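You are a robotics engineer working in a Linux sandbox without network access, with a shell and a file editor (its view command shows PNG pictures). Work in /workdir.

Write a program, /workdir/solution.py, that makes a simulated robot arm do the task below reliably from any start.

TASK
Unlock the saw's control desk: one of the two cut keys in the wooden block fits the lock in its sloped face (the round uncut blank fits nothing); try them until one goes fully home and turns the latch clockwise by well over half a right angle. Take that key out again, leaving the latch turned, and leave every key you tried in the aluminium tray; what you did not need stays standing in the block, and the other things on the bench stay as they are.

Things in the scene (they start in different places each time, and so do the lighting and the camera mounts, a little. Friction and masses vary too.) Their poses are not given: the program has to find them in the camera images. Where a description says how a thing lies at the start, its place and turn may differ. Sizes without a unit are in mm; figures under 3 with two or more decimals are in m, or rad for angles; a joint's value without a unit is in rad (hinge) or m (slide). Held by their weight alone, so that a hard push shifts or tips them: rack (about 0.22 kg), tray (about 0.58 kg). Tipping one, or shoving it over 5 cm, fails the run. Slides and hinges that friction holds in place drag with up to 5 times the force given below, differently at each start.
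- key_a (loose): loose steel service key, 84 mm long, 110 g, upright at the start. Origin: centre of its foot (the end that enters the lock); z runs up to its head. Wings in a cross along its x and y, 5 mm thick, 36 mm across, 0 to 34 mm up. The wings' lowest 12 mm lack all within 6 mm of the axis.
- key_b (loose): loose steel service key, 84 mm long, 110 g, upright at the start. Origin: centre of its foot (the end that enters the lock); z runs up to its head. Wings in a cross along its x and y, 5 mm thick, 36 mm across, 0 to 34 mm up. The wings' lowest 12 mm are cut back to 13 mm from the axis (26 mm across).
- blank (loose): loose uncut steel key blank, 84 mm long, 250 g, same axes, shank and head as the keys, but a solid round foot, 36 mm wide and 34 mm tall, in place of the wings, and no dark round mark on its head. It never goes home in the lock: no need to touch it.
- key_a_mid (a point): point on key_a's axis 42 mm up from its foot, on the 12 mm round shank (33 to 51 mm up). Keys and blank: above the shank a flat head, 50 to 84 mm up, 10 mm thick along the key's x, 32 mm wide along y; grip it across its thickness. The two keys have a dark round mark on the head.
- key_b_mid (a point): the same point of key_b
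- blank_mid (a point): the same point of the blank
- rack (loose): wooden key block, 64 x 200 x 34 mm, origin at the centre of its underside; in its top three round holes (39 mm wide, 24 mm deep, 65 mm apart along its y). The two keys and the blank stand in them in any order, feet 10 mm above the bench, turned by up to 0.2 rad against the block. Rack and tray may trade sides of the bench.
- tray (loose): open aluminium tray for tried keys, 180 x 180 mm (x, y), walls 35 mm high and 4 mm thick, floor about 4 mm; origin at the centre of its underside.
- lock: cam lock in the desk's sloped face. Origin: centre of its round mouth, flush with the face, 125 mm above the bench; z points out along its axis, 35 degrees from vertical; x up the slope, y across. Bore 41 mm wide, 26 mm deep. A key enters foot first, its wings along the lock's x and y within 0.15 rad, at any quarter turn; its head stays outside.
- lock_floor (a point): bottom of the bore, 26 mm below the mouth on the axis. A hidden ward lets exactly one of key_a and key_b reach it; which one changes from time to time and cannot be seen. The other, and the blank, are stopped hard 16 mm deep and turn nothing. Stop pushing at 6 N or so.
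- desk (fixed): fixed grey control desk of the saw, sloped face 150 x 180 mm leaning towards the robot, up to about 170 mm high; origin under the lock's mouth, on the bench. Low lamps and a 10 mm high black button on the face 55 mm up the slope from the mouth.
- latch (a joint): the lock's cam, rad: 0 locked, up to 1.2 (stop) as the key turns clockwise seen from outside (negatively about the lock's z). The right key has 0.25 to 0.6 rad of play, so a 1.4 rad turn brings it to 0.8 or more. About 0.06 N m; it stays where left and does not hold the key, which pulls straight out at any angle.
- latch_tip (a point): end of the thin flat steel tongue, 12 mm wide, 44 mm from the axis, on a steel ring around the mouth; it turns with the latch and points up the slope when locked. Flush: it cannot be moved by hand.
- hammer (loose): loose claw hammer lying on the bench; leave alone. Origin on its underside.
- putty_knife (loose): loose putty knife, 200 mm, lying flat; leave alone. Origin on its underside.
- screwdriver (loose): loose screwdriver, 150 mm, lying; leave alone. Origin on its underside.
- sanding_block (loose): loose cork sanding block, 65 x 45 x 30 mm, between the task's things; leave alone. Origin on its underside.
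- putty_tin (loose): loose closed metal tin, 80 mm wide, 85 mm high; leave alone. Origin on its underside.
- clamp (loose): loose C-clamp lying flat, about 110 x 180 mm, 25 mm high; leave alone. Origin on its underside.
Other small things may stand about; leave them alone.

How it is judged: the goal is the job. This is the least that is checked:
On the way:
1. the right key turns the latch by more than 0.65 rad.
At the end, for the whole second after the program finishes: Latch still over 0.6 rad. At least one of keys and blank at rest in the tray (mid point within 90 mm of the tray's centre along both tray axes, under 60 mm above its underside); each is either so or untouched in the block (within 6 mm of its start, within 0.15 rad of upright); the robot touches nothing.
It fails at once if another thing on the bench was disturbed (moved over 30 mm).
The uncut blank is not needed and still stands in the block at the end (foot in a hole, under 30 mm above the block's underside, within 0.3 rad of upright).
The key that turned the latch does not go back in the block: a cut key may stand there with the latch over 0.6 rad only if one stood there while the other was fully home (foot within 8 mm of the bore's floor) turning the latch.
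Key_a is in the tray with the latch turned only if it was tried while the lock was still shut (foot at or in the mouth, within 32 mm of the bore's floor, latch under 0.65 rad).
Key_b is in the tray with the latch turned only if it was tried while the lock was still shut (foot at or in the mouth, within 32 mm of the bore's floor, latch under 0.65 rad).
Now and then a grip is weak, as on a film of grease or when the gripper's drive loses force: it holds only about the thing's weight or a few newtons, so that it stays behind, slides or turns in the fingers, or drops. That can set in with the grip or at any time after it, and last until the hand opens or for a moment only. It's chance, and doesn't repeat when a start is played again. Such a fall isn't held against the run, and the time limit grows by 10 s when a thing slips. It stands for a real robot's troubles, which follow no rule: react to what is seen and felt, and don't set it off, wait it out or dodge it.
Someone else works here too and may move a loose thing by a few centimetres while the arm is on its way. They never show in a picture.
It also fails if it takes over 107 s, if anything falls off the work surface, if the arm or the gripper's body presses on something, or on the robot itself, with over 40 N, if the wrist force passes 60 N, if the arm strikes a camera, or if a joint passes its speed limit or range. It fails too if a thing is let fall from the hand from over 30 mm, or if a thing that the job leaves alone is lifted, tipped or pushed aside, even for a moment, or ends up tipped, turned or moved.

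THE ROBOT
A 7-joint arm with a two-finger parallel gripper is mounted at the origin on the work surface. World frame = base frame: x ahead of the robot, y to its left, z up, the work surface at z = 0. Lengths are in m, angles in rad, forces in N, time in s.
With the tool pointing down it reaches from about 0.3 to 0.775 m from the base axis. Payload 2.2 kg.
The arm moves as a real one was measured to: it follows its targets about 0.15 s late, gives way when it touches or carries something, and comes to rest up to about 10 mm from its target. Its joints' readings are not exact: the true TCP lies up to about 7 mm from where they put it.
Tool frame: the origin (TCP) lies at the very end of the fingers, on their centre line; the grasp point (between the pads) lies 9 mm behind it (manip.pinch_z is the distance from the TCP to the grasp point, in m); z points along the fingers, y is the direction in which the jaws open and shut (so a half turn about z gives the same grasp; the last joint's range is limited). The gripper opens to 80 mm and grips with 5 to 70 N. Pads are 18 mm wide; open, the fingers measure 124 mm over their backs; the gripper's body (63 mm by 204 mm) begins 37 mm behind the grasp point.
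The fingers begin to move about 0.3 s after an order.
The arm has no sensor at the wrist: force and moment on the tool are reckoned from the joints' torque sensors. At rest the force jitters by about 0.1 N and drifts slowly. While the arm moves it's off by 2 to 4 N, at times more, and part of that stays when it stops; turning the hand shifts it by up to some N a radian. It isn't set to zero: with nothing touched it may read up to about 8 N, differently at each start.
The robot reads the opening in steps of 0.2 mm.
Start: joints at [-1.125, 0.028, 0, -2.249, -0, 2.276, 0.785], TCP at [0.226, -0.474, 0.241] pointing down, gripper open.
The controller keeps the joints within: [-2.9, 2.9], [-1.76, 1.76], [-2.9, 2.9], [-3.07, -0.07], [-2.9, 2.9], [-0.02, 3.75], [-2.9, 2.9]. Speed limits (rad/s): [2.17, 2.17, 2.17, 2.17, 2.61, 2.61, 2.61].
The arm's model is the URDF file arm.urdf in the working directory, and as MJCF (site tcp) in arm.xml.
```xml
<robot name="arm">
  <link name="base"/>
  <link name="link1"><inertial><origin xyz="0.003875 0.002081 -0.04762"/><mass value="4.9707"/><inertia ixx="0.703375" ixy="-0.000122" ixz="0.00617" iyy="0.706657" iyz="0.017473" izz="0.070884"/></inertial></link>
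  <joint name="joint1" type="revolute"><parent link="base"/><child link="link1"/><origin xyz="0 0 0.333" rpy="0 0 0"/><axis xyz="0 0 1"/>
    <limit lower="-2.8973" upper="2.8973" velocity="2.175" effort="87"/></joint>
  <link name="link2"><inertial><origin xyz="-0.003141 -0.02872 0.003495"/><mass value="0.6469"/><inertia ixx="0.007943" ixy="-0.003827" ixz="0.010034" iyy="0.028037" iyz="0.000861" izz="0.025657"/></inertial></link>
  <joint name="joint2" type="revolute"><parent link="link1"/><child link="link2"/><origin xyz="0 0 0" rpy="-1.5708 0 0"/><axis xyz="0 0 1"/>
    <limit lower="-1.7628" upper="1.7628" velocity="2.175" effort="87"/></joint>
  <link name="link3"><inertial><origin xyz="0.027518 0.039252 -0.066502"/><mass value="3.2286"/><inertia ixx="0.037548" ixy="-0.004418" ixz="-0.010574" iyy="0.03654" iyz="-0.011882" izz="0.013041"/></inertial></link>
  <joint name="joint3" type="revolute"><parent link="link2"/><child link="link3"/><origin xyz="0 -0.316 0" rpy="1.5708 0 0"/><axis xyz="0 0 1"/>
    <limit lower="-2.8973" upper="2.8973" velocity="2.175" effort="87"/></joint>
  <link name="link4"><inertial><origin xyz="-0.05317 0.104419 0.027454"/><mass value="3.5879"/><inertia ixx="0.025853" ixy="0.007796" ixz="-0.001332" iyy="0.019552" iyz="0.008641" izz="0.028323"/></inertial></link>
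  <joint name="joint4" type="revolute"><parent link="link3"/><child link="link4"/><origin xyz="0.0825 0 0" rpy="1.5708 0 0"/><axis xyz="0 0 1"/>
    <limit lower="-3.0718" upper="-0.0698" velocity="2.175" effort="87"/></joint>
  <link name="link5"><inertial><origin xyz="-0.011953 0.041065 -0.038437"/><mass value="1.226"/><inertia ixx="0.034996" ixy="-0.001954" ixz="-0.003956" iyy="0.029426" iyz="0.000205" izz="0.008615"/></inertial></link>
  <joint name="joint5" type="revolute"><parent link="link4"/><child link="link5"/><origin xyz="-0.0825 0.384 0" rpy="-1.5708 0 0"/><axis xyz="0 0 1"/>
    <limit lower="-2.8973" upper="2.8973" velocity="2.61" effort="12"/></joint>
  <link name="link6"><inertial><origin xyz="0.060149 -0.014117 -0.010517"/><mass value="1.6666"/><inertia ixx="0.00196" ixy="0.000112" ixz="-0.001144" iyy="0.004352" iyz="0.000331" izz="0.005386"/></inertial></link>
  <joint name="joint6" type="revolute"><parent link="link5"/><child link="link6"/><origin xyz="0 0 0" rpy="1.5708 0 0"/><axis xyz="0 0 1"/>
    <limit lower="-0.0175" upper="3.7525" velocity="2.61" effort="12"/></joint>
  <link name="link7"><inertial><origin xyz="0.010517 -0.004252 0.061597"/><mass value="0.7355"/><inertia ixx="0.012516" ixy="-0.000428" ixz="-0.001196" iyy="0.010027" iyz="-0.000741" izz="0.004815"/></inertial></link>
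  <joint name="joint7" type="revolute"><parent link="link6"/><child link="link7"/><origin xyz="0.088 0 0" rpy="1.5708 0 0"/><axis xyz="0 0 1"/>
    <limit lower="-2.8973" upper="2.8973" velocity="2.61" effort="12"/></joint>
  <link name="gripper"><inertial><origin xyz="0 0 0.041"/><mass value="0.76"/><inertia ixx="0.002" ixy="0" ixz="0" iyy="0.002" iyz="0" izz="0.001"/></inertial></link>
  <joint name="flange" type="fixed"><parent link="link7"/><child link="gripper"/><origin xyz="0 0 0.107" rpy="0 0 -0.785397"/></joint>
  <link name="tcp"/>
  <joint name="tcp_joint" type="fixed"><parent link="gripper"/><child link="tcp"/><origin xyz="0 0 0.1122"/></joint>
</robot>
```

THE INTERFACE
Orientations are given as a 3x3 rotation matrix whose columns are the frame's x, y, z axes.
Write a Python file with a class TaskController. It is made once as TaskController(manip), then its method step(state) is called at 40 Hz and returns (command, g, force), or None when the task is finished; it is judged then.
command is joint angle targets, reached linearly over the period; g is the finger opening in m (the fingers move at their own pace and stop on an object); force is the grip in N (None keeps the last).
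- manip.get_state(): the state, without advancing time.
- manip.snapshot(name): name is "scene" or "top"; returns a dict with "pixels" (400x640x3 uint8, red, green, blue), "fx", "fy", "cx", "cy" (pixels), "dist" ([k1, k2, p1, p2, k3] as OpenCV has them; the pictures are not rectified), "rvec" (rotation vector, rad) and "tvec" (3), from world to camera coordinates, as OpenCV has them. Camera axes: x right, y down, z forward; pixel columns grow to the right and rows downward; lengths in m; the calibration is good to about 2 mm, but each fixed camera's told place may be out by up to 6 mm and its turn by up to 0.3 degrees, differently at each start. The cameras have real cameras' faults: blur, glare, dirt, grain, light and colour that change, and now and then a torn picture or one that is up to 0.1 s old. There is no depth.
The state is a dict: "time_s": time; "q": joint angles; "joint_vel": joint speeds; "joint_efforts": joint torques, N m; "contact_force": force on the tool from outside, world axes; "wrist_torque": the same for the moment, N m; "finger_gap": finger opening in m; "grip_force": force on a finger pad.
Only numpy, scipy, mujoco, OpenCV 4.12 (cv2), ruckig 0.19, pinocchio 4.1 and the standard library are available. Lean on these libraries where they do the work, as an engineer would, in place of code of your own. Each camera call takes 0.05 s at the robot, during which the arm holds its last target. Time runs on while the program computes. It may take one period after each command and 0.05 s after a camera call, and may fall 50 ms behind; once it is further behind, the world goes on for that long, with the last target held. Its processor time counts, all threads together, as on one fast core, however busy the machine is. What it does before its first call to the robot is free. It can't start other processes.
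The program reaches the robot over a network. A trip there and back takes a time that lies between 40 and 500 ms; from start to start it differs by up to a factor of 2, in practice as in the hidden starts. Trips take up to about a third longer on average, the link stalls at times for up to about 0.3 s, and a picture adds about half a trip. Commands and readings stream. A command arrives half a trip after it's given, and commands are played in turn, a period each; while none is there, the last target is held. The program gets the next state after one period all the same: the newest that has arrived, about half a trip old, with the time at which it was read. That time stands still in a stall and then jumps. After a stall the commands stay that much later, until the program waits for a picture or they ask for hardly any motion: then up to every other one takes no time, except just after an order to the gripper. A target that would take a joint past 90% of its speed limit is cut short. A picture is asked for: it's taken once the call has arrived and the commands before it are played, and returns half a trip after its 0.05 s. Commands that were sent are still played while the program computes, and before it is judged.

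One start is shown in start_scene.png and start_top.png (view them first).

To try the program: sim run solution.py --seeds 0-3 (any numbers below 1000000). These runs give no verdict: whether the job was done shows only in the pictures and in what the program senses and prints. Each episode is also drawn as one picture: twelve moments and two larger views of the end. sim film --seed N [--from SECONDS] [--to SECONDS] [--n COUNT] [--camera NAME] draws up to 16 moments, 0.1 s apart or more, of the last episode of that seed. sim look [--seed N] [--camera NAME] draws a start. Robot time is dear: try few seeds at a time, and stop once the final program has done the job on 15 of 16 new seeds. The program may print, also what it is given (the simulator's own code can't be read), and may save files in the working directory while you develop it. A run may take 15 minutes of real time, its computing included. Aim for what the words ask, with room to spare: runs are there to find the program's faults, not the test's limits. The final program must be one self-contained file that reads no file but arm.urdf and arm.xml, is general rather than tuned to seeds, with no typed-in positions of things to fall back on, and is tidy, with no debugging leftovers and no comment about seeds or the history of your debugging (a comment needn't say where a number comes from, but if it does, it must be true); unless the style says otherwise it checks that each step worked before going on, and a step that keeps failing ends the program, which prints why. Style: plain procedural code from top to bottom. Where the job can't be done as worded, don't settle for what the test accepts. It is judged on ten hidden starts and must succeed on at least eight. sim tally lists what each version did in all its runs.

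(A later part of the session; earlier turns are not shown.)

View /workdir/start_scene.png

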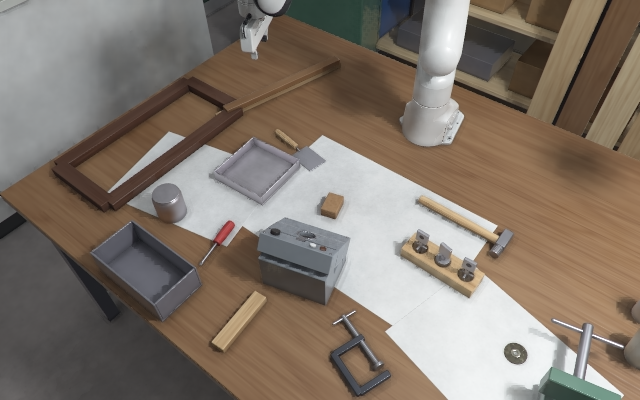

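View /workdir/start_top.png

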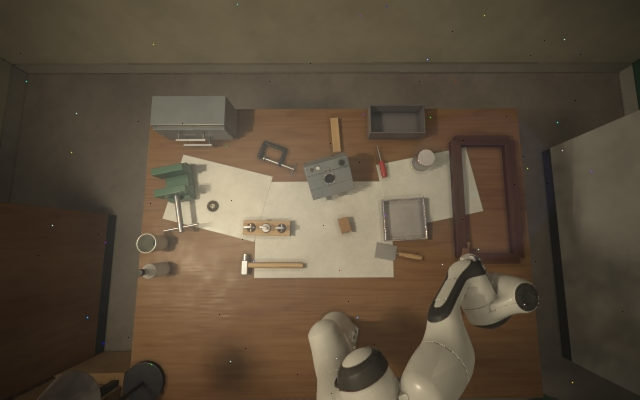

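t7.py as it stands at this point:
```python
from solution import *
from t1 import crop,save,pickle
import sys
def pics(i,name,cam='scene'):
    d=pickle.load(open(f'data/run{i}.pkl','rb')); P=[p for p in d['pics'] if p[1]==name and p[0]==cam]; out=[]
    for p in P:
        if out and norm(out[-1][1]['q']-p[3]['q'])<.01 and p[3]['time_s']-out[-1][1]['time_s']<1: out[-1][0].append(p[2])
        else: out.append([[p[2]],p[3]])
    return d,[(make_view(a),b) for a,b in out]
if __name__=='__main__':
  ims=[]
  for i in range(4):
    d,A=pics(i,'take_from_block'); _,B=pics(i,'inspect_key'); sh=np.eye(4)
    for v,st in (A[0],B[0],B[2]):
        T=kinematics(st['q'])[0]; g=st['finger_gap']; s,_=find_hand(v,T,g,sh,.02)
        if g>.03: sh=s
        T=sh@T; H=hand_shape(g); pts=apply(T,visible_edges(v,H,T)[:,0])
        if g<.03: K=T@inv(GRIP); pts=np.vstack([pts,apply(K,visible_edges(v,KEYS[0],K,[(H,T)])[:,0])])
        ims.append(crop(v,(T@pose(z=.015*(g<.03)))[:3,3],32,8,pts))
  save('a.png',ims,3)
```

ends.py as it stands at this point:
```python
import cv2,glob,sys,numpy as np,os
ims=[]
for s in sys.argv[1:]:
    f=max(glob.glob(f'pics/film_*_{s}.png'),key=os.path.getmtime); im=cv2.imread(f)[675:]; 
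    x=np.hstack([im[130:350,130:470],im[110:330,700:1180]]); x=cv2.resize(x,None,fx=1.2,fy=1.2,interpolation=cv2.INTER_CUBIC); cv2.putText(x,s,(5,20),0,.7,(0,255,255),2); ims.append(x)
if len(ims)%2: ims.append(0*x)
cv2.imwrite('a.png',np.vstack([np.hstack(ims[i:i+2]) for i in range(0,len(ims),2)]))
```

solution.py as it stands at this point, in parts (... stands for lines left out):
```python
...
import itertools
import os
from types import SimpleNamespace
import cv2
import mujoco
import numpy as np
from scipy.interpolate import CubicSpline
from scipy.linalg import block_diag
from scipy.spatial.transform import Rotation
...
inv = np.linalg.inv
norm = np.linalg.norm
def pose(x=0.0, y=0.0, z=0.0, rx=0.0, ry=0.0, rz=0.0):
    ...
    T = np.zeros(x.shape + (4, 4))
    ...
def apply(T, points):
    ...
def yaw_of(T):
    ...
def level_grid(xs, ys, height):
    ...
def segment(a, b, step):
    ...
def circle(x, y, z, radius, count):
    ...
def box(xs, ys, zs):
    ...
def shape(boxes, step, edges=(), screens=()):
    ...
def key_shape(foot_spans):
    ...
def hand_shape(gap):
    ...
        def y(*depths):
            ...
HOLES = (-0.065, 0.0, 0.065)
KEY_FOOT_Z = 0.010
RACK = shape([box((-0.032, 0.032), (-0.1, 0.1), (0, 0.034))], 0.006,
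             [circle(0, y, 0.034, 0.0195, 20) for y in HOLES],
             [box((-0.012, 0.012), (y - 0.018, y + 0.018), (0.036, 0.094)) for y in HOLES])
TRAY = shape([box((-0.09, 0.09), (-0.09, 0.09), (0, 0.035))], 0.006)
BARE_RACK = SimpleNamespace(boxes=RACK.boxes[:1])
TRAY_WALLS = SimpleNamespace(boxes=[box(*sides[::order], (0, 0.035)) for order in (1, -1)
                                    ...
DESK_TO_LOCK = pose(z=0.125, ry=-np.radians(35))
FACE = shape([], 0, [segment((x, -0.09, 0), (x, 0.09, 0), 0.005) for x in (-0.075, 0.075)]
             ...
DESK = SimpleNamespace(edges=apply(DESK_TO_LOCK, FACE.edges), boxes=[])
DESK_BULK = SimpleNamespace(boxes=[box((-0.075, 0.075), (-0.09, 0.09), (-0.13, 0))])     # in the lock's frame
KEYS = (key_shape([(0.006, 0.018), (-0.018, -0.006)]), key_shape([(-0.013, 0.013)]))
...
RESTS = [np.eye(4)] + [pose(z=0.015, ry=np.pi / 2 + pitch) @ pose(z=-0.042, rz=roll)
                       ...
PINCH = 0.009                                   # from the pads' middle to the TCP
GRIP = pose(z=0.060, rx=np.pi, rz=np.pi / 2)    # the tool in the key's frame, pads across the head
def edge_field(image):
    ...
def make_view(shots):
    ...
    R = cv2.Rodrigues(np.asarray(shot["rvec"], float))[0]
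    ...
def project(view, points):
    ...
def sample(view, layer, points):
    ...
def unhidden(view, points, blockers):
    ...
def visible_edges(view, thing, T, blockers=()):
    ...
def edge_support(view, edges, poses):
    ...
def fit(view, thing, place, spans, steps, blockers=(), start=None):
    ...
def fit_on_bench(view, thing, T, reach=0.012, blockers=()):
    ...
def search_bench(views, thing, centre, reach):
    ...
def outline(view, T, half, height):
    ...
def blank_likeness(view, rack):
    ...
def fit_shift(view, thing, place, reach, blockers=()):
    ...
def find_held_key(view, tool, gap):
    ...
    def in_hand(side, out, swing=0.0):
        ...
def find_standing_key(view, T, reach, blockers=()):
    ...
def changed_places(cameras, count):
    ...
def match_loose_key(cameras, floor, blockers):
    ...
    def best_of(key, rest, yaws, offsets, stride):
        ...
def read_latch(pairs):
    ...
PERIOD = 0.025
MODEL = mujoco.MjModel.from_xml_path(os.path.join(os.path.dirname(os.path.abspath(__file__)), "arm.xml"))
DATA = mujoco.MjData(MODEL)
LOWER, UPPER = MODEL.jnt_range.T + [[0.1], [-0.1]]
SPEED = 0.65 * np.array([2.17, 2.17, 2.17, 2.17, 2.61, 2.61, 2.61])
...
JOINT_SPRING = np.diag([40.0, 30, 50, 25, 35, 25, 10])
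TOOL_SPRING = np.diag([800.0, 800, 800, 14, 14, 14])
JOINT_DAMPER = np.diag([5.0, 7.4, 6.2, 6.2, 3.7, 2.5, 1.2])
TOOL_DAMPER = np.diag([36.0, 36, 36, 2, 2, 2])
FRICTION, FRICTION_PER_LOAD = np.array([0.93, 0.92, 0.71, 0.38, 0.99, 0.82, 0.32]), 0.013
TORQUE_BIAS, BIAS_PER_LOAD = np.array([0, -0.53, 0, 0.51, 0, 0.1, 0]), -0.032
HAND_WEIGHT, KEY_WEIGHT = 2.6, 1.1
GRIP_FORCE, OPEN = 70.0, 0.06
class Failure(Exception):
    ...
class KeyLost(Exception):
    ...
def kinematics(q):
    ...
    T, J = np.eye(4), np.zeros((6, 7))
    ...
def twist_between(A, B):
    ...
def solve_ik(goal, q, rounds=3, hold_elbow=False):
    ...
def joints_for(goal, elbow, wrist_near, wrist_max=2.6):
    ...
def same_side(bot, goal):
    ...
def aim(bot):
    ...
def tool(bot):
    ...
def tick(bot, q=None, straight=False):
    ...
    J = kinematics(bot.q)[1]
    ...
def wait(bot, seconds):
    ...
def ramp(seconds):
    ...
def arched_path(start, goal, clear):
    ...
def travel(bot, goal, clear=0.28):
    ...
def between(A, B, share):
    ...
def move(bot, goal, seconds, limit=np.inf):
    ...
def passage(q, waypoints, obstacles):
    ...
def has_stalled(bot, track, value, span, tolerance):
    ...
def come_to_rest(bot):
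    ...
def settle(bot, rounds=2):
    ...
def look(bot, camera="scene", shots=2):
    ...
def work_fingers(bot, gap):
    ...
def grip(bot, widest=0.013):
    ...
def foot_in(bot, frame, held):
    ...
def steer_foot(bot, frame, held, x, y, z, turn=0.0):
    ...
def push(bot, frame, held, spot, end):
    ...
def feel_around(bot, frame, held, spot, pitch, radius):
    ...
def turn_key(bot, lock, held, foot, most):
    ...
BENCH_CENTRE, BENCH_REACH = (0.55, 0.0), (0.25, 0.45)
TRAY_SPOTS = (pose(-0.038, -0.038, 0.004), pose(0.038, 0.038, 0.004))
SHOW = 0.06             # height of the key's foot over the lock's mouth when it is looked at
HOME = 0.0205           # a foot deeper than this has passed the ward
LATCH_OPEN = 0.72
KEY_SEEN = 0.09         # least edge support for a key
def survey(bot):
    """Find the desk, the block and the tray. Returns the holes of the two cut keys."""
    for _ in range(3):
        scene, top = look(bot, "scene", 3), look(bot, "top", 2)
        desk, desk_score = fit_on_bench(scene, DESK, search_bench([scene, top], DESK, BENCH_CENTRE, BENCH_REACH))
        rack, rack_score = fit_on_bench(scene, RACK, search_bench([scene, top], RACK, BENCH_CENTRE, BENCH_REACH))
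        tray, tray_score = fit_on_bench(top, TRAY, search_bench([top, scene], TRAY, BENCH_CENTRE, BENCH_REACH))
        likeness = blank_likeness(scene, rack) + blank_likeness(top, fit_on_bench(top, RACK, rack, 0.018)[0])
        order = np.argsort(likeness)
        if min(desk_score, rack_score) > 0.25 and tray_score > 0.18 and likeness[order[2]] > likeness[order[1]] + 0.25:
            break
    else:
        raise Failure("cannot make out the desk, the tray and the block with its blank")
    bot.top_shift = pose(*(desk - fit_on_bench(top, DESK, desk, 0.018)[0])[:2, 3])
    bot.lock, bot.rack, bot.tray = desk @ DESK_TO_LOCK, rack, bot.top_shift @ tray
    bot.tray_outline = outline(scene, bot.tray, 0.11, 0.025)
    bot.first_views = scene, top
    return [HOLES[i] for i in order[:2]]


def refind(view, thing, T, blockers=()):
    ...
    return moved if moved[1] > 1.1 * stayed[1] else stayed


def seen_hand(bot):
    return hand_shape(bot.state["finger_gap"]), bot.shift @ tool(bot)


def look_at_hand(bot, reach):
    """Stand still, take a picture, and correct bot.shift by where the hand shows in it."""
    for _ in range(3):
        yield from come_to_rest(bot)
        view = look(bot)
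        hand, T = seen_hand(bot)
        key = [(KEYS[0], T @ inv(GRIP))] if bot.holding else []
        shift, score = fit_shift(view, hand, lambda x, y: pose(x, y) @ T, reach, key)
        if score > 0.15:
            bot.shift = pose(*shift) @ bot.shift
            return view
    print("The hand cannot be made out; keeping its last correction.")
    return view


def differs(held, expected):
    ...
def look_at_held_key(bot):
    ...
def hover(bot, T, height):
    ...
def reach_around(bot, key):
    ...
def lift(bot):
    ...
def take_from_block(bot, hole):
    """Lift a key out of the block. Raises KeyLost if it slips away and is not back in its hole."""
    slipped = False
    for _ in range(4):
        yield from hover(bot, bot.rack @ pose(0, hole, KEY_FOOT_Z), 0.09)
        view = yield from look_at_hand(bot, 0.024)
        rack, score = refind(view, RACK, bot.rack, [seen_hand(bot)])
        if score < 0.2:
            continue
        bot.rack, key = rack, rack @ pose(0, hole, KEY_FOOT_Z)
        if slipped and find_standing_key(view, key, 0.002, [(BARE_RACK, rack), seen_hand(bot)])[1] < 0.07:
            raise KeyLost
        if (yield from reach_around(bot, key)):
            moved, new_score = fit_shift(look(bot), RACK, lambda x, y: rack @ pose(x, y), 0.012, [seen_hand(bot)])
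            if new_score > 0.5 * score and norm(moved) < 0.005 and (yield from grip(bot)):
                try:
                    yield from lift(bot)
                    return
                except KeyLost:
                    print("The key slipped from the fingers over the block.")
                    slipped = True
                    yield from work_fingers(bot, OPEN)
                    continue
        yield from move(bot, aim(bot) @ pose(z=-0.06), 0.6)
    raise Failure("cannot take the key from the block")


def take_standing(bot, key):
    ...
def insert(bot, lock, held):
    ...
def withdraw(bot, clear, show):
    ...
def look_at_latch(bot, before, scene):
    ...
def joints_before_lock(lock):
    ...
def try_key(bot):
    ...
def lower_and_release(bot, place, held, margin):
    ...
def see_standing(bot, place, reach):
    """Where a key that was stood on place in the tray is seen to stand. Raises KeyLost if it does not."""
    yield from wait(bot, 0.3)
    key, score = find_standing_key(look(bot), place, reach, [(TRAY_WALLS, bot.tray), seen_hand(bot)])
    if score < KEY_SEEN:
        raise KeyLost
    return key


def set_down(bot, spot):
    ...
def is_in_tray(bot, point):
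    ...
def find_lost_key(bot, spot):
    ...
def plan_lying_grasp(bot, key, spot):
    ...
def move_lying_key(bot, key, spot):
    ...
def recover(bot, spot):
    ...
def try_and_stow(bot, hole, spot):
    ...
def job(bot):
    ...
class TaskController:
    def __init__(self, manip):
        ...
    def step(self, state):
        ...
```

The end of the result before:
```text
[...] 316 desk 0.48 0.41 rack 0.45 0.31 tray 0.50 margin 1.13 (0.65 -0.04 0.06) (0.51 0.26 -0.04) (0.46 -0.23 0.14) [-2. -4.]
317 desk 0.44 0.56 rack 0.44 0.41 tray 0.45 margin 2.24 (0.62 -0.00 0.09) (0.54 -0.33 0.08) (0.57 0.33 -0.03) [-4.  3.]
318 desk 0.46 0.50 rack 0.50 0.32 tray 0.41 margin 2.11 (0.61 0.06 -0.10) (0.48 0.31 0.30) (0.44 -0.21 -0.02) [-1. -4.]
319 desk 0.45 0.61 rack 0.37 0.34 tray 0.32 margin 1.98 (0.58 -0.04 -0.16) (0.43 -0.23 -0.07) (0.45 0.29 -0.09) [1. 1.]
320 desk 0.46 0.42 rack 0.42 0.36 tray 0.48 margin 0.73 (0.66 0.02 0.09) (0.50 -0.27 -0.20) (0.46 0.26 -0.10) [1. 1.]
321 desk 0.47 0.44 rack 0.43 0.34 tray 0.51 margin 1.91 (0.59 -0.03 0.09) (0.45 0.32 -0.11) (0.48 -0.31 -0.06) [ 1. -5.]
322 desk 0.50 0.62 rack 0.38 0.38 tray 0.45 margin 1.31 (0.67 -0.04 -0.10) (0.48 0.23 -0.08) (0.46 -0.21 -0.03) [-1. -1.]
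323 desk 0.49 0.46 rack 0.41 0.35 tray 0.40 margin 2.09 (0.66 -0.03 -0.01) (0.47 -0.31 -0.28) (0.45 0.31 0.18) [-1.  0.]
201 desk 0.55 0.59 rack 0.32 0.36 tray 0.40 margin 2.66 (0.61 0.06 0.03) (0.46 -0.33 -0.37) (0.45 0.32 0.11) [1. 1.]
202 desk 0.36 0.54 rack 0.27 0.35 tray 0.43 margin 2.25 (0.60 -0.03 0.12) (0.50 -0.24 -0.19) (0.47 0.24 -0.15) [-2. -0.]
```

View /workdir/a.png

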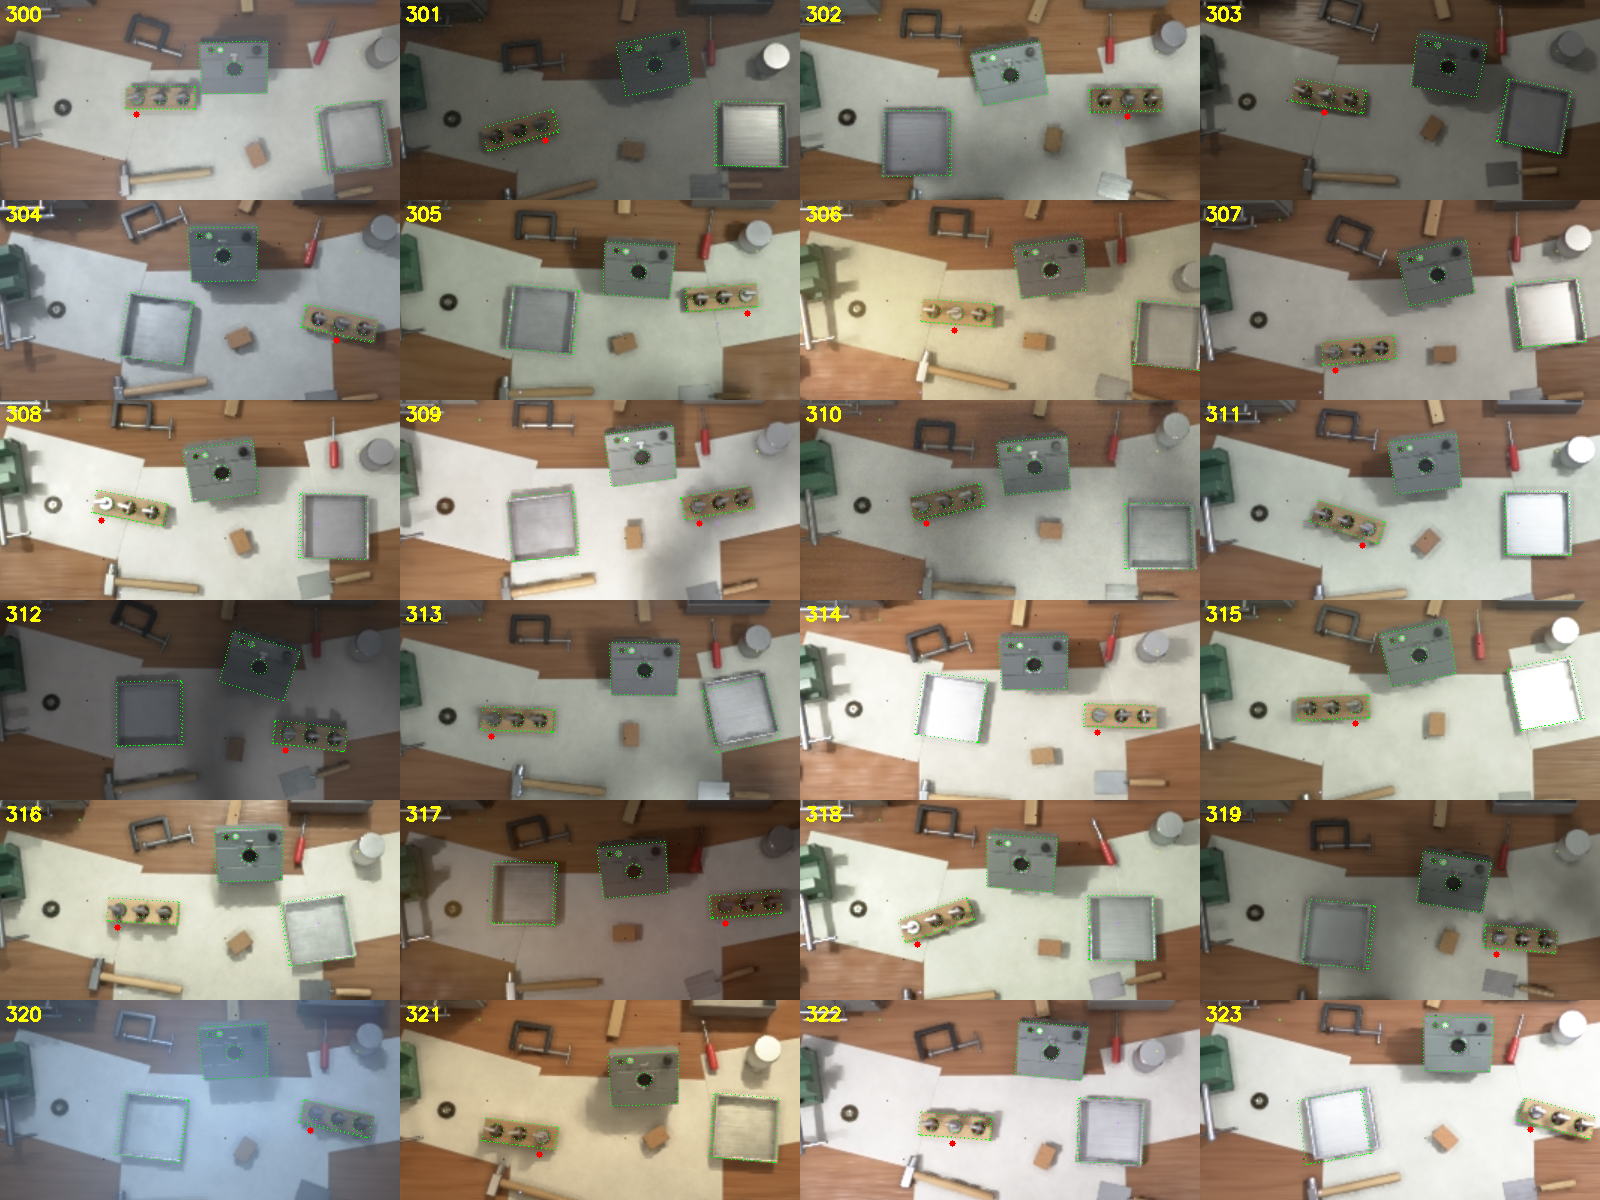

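```bash
cd /workdir && python - <<'E'
from t7 import *
np.set_printoptions(linewidth=200,suppress=True,precision=2)
for i in [*range(300,324),201,202]:
    if i>=300: d=pickle.load(open(f'data/s{i}.pkl','rb')); scene,top=make_view(d['scene']),make_view(d['top'])
    else: scene,top=pics(i,'survey')[1][0][0],pics(i,'survey','top')[1][0][0]
    desk, ds = fit_on_bench(scene, DESK, search_bench([scene, top], DESK, BENCH_CENTRE, BENCH_REACH)); B=[(DESK_BULK,desk@DESK_TO_LOCK)]
    r0=search_bench([scene, top], RACK, BENCH_CENTRE, BENCH_REACH)
    rack, rs = fit_on_bench(scene, RACK, r0); r2,rs2=fit_on_bench(scene, RACK, r0,.012,B)
    rt,rts=fit_on_bench(top, RACK, rack, 0.018); a,b=blank_likeness(scene, rack),blank_likeness(top, rt); k=(a+b).argmax()
    print(i,'%.2f %.2f'%(rs,rs2),'margins %.2f %.2f'%tuple(x[k]-np.delete(x,k).max() for x in (a,b)),unhidden(scene,apply(rack,np.array([[0,y+.02,.04] for y in HOLES])),B),scene.eye)
E
```

```text
300 0.42 0.42 margins 1.09 0.32 [ True  True  True] [1.16 0.52 1.11]
301 0.52 0.52 margins 0.59 0.76 [ True  True  True] [1.16 0.52 1.09]
302 0.40 0.40 margins 1.14 0.84 [ True  True  True] [1.12 0.53 1.09]
303 0.45 0.45 margins 1.11 0.64 [ True  True  True] [1.15 0.51 1.1 ]
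304 0.47 0.47 margins 0.26 0.55 [ True  True  True] [1.15 0.54 1.1 ]
305 0.35 0.48 margins 1.19 1.53 [ True  True  True] [1.15 0.52 1.09]
306 0.45 0.45 margins 0.96 1.05 [ True  True  True] [1.14 0.54 1.11]
307 0.48 0.48 margins 0.81 0.97 [ True  True  True] [1.14 0.54 1.08]
308 0.52 0.52 margins 0.45 1.58 [ True  True  True] [1.14 0.52 1.08]
309 0.45 0.46 margins 0.74 0.95 [ True  True  True] [1.15 0.52 1.09]
310 0.47 0.47 margins 1.13 0.57 [ True  True  True] [1.15 0.54 1.1 ]
311 0.44 0.44 margins 0.78 0.80 [ True  True  True] [1.16 0.53 1.09]
312 0.42 0.42 margins 0.82 0.88 [ True  True  True] [1.15 0.53 1.11]
313 0.40 0.40 margins 1.00 0.67 [ True  True  True] [1.15 0.53 1.11]
314 0.50 0.50 margins 0.61 0.89 [ True  True  True] [1.15 0.51 1.1 ]
315 0.50 0.50 margins 1.21 0.61 [ True  True  True] [1.15 0.51 1.09]
316 0.45 0.45 margins 0.25 0.88 [ True  True  True] [1.14 0.51 1.09]
317 0.44 0.44 margins 1.06 1.19 [ True  True  True] [1.16 0.52 1.1 ]
318 0.50 0.50 margins 0.75 1.31 [ True  True  True] [1.16 0.55 1.09]
319 0.37 0.42 margins 0.88 1.10 [ True  True  True] [1.15 0.52 1.08]
320 0.42 0.42 margins 0.56 0.15 [ True  True  True] [1.14 0.53 1.09]
321 0.43 0.43 margins 0.93 0.98 [ True  True  True] [1.15 0.51 1.09]
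322 0.38 0.38 margins 0.34 0.93 [ True  True  True] [1.15 0.51 1.1 ]
323 0.41 0.41 margins 0.80 1.29 [ True  True  True] [1.14 0.55 1.09]
201 0.32 0.32 margins 1.23 1.44 [ True  True  True] [1.16 0.55 1.11]
202 0.27 0.33 margins 0.63 1.62 [ True  True  True] [1.13 0.53 1.1 ]
```

```bash
cd /workdir && python - <<'E'
p='/workdir/part_job.py'; s=open(p).read()
s=s.replace('''        rack, rack_score = fit_on_bench(scene, RACK, search_bench([scene, top], RACK, BENCH_CENTRE, BENCH_REACH))
''','''        rack, rack_score = fit_on_bench(scene, RACK, search_bench([scene, top], RACK, BENCH_CENTRE, BENCH_REACH),
                                        blockers=[(DESK_BULK, desk @ DESK_TO_LOCK)])
''')
s=s.replace("min(desk_score, rack_score) > 0.25 and tray_score > 0.18 and","min(desk_score, rack_score, tray_score) > 0.2 and")
s=s.replace('''def look_at_hand(''','''def in_the_way(bot):
    return [seen_hand(bot), (DESK_BULK, bot.lock)]


def look_at_hand(''')
s=s.replace("[seen_hand(bot)]","in_the_way(bot)").replace(", seen_hand(bot)]",", *in_the_way(bot)]")
s=s.replace("        if score < 0.2:\n            continue","        if score < 0.17:\n            continue")
s=s.replace('''        key, score = max((find_standing_key(view, place @ pose(rz=a), 0.014, [(TRAY_WALLS, bot.tray), *in_the_way(bot)])
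''','''        blockers = [(TRAY_WALLS, bot.tray), *in_the_way(bot)]
        key, score = max((find_standing_key(view, place @ pose(rz=a), 0.014, blockers)
''')
open(p,'w').write(s)
E
cat part_geo.py part_arm.py part_job.py > solution.py; awk 'length>120{print NR": "length}' solution.py; grep -n "in_the_way\|seen_hand" solution.py; sim run solution.py --seeds 201-201;  sim run solution.py --seeds 400-403; python ends.py 201 400 401 402 403
```

View /workdir/a.png

```text
717:def seen_hand(bot):
721:def in_the_way(bot):
722:    return [seen_hand(bot), (DESK_BULK, bot.lock)]
730:        hand, T = seen_hand(bot)
794:        rack, score = refind(view, RACK, bot.rack, in_the_way(bot))
798:        if slipped and find_standing_key(view, key, 0.002, [(BARE_RACK, rack), *in_the_way(bot)])[1] < 0.07:
801:            moved, new_score = fit_shift(look(bot), RACK, lambda x, y: rack @ pose(x, y), 0.012, in_the_way(bot))
937:    key, score = find_standing_key(look(bot), place, reach, [(TRAY_WALLS, bot.tray), *in_the_way(bot)])
947:    tray, score = refind(view, bot.tray_outline, bot.tray, in_the_way(bot))
1052:        blockers = [(TRAY_WALLS, bot.tray), *in_the_way(bot)]
seed 201: ran (39.71 s, 1.43 s of it while the program computed)
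  peaks (forces smoothed over 0.04 s; joint_speed as a share of its limit): {'wrist_N': 7.94, 'joint_speed': 0.66}
  printed:
    The key went 25 mm deep and turned 1.60 rad; latch at 0.00 rad.
    The tongue cannot be made out, but the key was home and turned without slipping.
    Key 1 is in the tray: opened.
seed 201 drawn, picture: /workdir/pics/film_97_201.png
1 run
seed 400: ran (86.92 s, 2.35 s of it while the program computed)
  peaks (forces smoothed over 0.04 s; joint_speed as a share of its limit): {'wrist_N': 11.32, 'joint_speed': 0.65}
  printed:
    The key slipped from the fingers over the block.
    The key went 16 mm deep and turned 0.00 rad; latch at 0.00 rad.
    Key 1 is in the tray: wrong.
    The key went 26 mm deep and turned 1.60 rad; latch at 1.23 rad.
    Key 2 is in the tray: opened.
seed 401: ran (41.23 s, 1.42 s of it while the program computed)
  peaks (forces smoothed over 0.04 s; joint_speed as a share of its limit): {'wrist_N': 10.85, 'joint_speed': 0.64}; upsets: ['tray was moved 19 mm at 32.2 s']
  printed:
    The key went 24 mm deep and turned 1.60 rad; latch at 0.00 rad.
    The tongue cannot be made out, but the key was home and turned without slipping.
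    Key 1 is in the tray: opened.
seed 402: ran (37.97 s, 1.44 s of it while the program computed)
  peaks (forces smoothed over 0.04 s; joint_speed as a share of its limit): {'wrist_N': 6.97, 'joint_speed': 0.66}; upsets: ['tray was moved 20 mm at 15.4 s']
  printed:
    The key went 26 mm deep and turned 1.60 rad; latch at 1.23 rad.
    Key 1 is in the tray: opened.
seed 403: ran (73.03 s, 2.12 s of it while the program computed)
  peaks (forces smoothed over 0.04 s; joint_speed as a share of its limit): {'wrist_N': 10.49, 'joint_speed': 0.65}; upsets: ['tray was moved 28 mm at 27.8 s']
  printed:
    The key went 15 mm deep and turned 0.00 rad; latch at 0.00 rad.
    Key 1 is in the tray: wrong.
    The key went 24 mm deep and turned 1.60 rad; latch at 1.23 rad.
    Key 2 is in the tray: opened.
seed 400 drawn, picture: /workdir/pics/film_101_400.png
seed 401 drawn, picture: /workdir/pics/film_101_401.png
seed 402 drawn, picture: /workdir/pics/film_101_402.png
seed 403 drawn, picture: /workdir/pics/film_101_403.png
4 run
```

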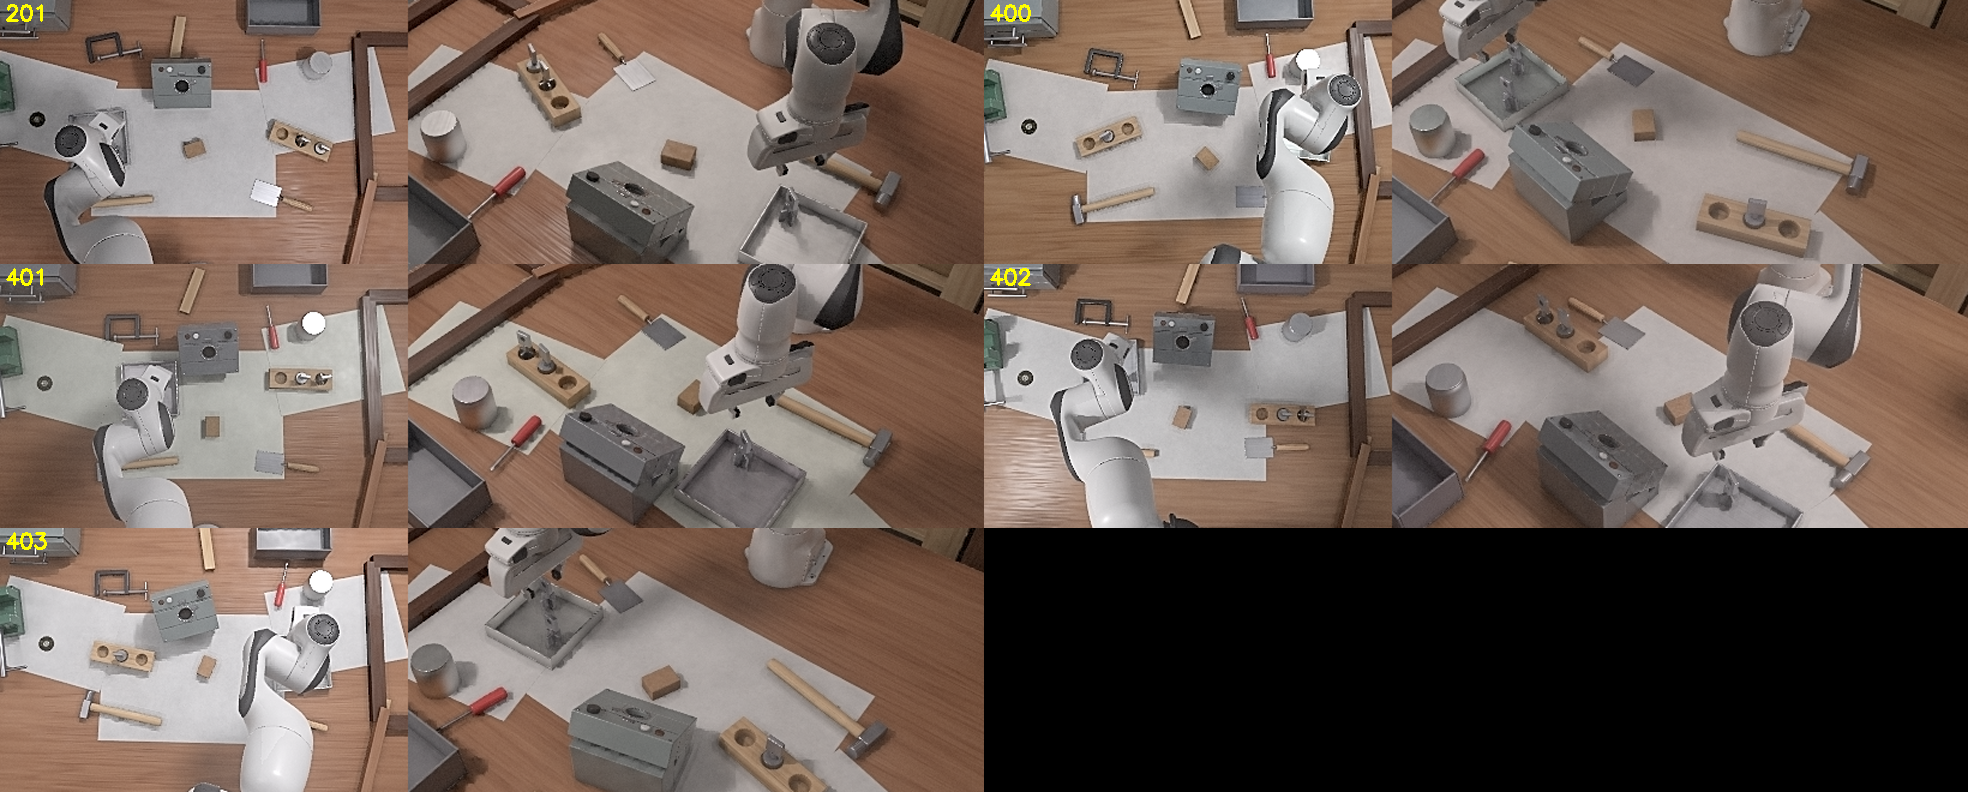

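```bash
cd /workdir && sim run solution.py --seeds 404-409 | grep -v drawn; python ends.py 404 405 406 407 408 409
```

View /workdir/a.png

```text
seed 404: ran (75.04 s, 2.04 s of it while the program computed)
  peaks (forces smoothed over 0.04 s; joint_speed as a share of its limit): {'wrist_N': 11.33, 'joint_speed': 0.65}; upsets: ['tray was moved 27 mm at 28.9 s']
  printed:
    The key went 15 mm deep and turned 0.00 rad; latch at 0.00 rad.
    Key 1 is in the tray: wrong.
    The key went 25 mm deep and turned 1.60 rad; latch at 1.23 rad.
    Key 2 is in the tray: opened.
seed 405: ran (39.88 s, 1.34 s of it while the program computed)
  peaks (forces smoothed over 0.04 s; joint_speed as a share of its limit): {'wrist_N': 12.99, 'joint_speed': 0.65}
  printed:
    The key went 24 mm deep and turned 1.60 rad; latch at 1.23 rad.
    Key 1 is in the tray: opened.
seed 406: ran (37.23 s, 1.45 s of it while the program computed)
  peaks (forces smoothed over 0.04 s; joint_speed as a share of its limit): {'wrist_N': 9.97, 'joint_speed': 0.66}
  printed:
    The key went 26 mm deep and turned 1.60 rad; latch at 1.05 rad.
    Key 1 is in the tray: opened.
seed 407: ran (108.39 s, 2.76 s of it while the program computed)
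  peaks (forces smoothed over 0.04 s; joint_speed as a share of its limit): {'wrist_N': 12.08, 'joint_speed': 0.65}
  printed:
    The key slipped in the fingers; gripping it afresh.
    The key went 16 mm deep and turned 0.00 rad; latch at 0.00 rad.
    Key 1 is in the tray: wrong.
    The key slipped from the fingers over the block.
    The key went 25 mm deep and turned 1.60 rad; latch at 1.10 rad.
    Key 2 is in the tray: opened.
seed 408: ran (71.58 s, 2.08 s of it while the program computed)
  peaks (forces smoothed over 0.04 s; joint_speed as a share of its limit): {'wrist_N': 17.06, 'joint_speed': 0.65}; upsets: ['tray was moved 26 mm at 26.9 s']
  printed:
    The key went 15 mm deep and turned 0.00 rad; latch at 0.00 rad.
    Key 1 is in the tray: wrong.
    The key went 25 mm deep and turned 1.60 rad; latch at 1.13 rad.
    Key 2 is in the tray: opened.
seed 409: ran (70.06 s, 2.08 s of it while the program computed)
  peaks (forces smoothed over 0.04 s; joint_speed as a share of its limit): {'wrist_N': 10.26, 'joint_speed': 0.66}
  printed:
    The key went 14 mm deep and turned 0.00 rad; latch at 0.00 rad.
    Key 1 is in the tray: wrong.
    The key went 24 mm deep and turned 1.60 rad; latch at 1.13 rad.
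    Key 2 is in the tray: opened.
6 run
```

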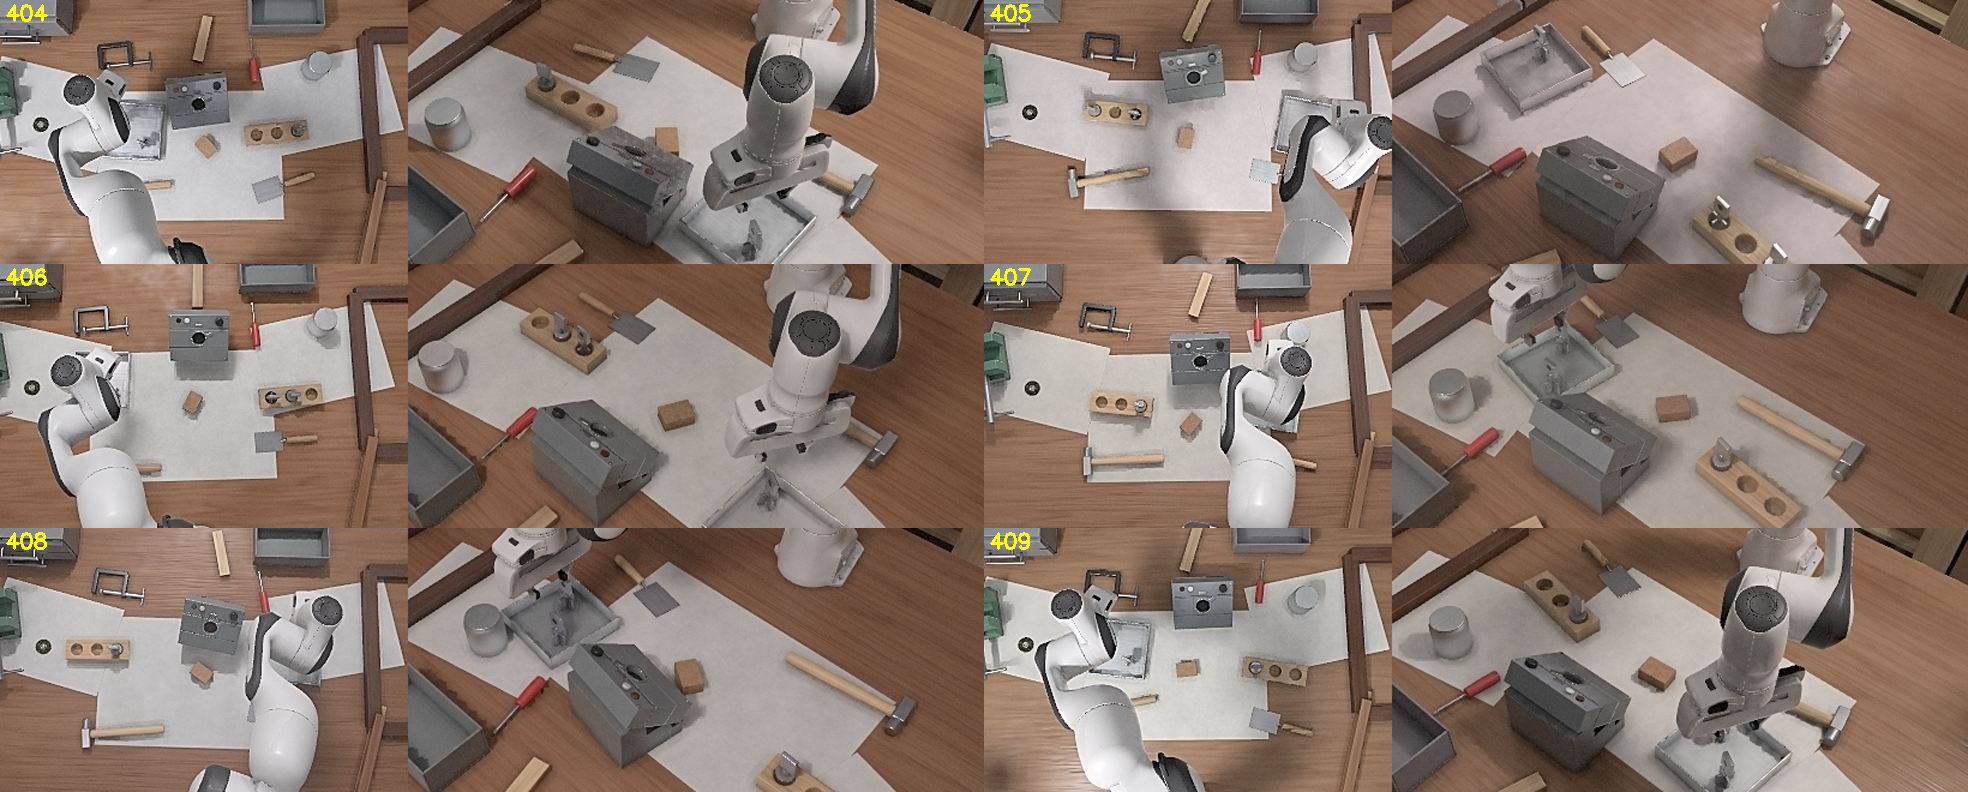

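```bash
cd /workdir && sim run solution.py --seeds 410-415 | grep -v drawn; python ends.py 410 411 412 413 414 415; sim tally | tail -5
```

View /workdir/a.png

```text
seed 410: ran (71.23 s, 2.03 s of it while the program computed)
  peaks (forces smoothed over 0.04 s; joint_speed as a share of its limit): {'wrist_N': 8.95, 'joint_speed': 0.67}
  printed:
    The key went 14 mm deep and turned 0.00 rad; latch at 0.00 rad.
    Key 1 is in the tray: wrong.
    The key went 24 mm deep and turned 1.60 rad; latch at 1.13 rad.
    Key 2 is in the tray: opened.
seed 411: ran (39.33 s, 1.4 s of it while the program computed)
  peaks (forces smoothed over 0.04 s; joint_speed as a share of its limit): {'wrist_N': 11.45, 'joint_speed': 0.65}; upsets: ['tray was moved 29 mm at 30.2 s']
  printed:
    The key went 25 mm deep and turned 1.60 rad; latch at 0.88 rad.
    Key 1 is in the tray: opened.
seed 412: ran (41.54 s, 1.23 s of it while the program computed)
  peaks (forces smoothed over 0.04 s; joint_speed as a share of its limit): {'wrist_N': 6.16, 'joint_speed': 0.66}
  printed:
    The key went 25 mm deep and turned 1.60 rad; latch at 1.00 rad.
    Key 1 is in the tray: opened.
seed 413: ran (41.16 s, 1.32 s of it while the program computed)
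  peaks (forces smoothed over 0.04 s; joint_speed as a share of its limit): {'wrist_N': 8.17, 'joint_speed': 0.65}; upsets: ['tray was moved 29 mm at 31.8 s']
  printed:
    The key went 26 mm deep and turned 1.60 rad; latch at 1.23 rad.
    Key 1 is in the tray: opened.
seed 414: ran (82.24 s, 2.46 s of it while the program computed)
  peaks (forces smoothed over 0.04 s; joint_speed as a share of its limit): {'wrist_N': 12.62, 'joint_speed': 0.66}
  printed:
    The key slipped from the fingers over the block.
    The key went 15 mm deep and turned 0.00 rad; latch at 0.00 rad.
    Key 1 is in the tray: wrong.
    The key went 25 mm deep and turned 1.60 rad; latch at 1.23 rad.
    Key 2 is in the tray: opened.
seed 415: ran (40.18 s, 1.31 s of it while the program computed)
  peaks (forces smoothed over 0.04 s; joint_speed as a share of its limit): {'wrist_N': 9.03, 'joint_speed': 0.65}
  printed:
    The key went 25 mm deep and turned 1.60 rad; latch at 0.98 rad.
    Key 1 is in the tray: opened.
6 run
version 14, dev.py: 1 runs, on seeds 9; peak wrist force 11 N, highest fall 0 mm, largest shift of a thing to be left alone 0 mm
version 15, dev.py: 5 runs, on seeds 12,102-103,201-202; peak wrist force 14 N, highest fall 0 mm, largest shift of a thing to be left alone 2 mm
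version 16, solution.py: 4 runs, on seeds 200-203; peak wrist force 14 N, highest fall 0 mm, largest shift of a thing to be left alone 5 mm
version 17, probe.py: 24 runs, on seeds 300-323; peak wrist force 0 N, highest fall 0 mm, largest shift of a thing to be left alone 0 mm
version 18, solution.py as it stands: 17 runs, on seeds 201,400-415; peak wrist force 17 N, highest fall 0 mm, largest shift of a thing to be left alone 3 mm
```

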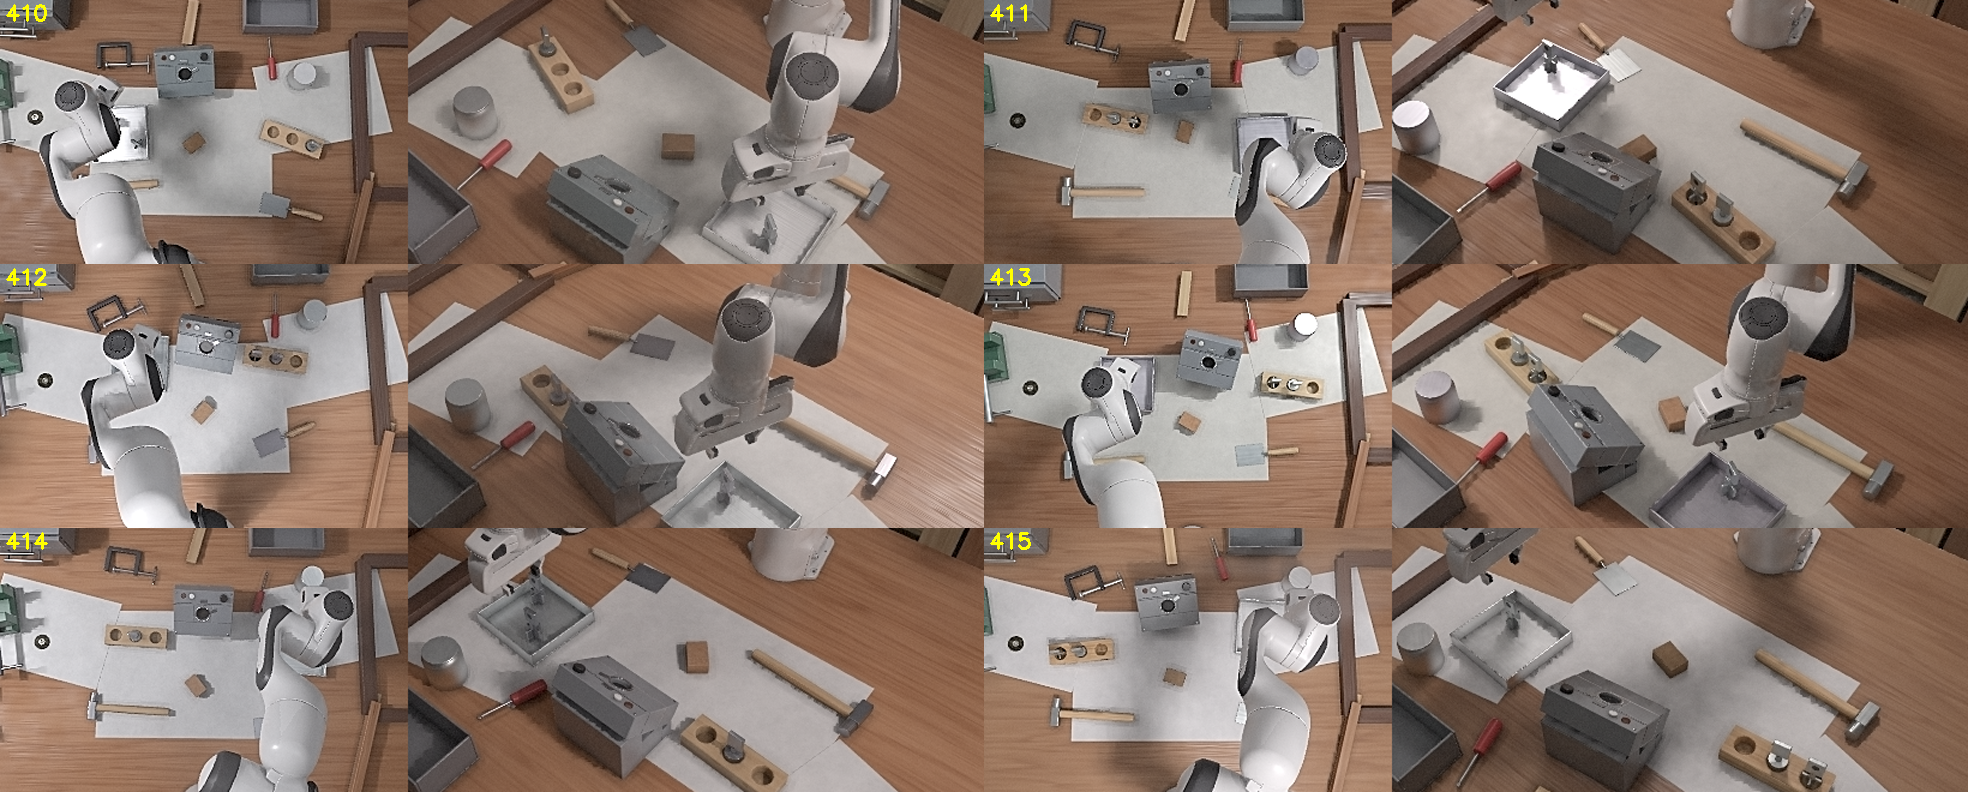

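```bash
cd /workdir && python - <<'E'
import cv2,glob,os,numpy as np
o=[]
for s,(x,y),(u,v) in (('401',(304,203),(880,248)),('201',(281,199),(885,270))):
    f=max(glob.glob(f'pics/film_*_{s}.png'),key=os.path.getmtime); im=cv2.imread(f)[675:]
    o.append(np.hstack([cv2.resize(cv2.normalize(im[b-26:b+26,a-30:a+30],None,0,255,cv2.NORM_MINMAX),None,fx=9,fy=9,interpolation=cv2.INTER_CUBIC) for a,b in ((x,y),(u,v))]))
cv2.imwrite('a.png',np.vstack(o))
E
cat part_geo.py part_arm.py part_job.py | cmp - solution.py; grep -n "open(\|pickle\|seed" solution.py
```

View /workdir/a.png

```text
423:    seed = np.array([heading - elbow, 0.5, elbow, -2.1, -1.2 * elbow, 2.5, 0.0])
424:    seed[6] += twist_between(np.eye(4), inv(kinematics(seed)[0]) @ goal)[5]
425:    q = solve_ik(goal, seed, 40, hold_elbow=True)
```

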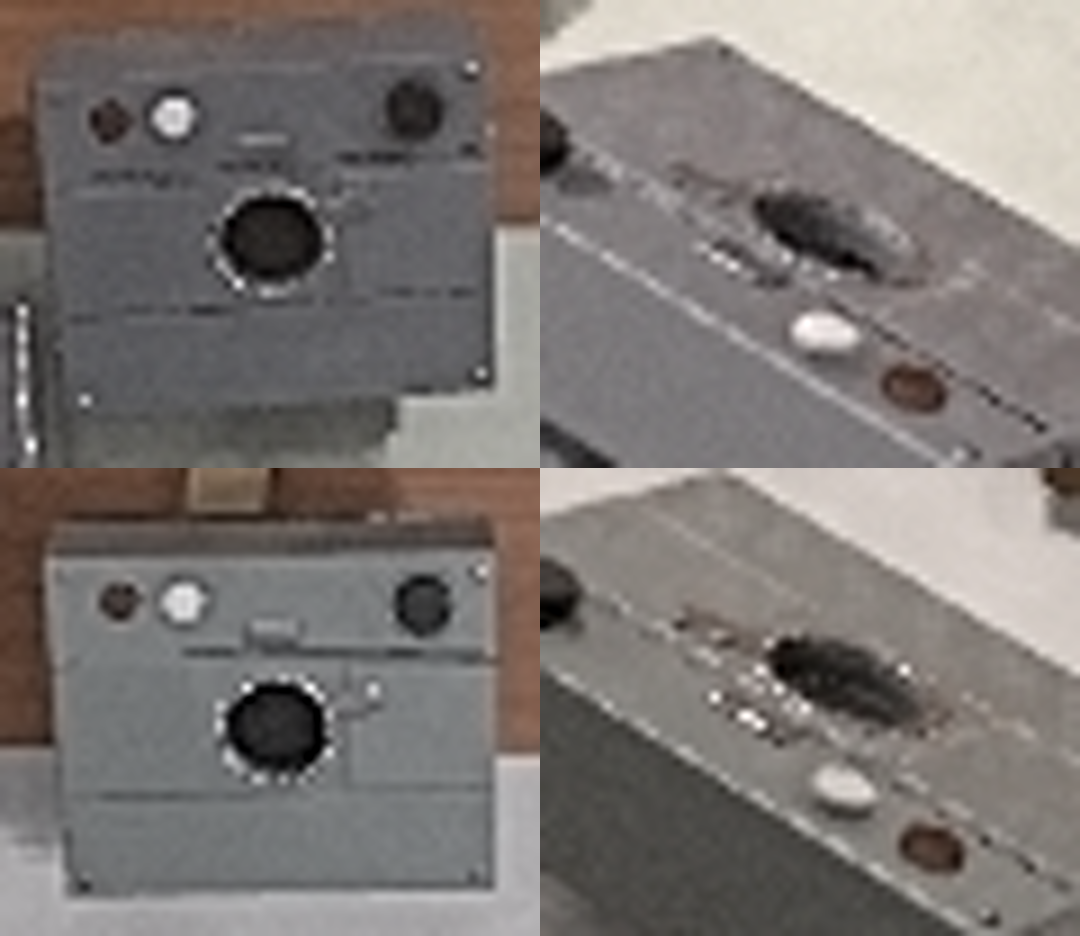

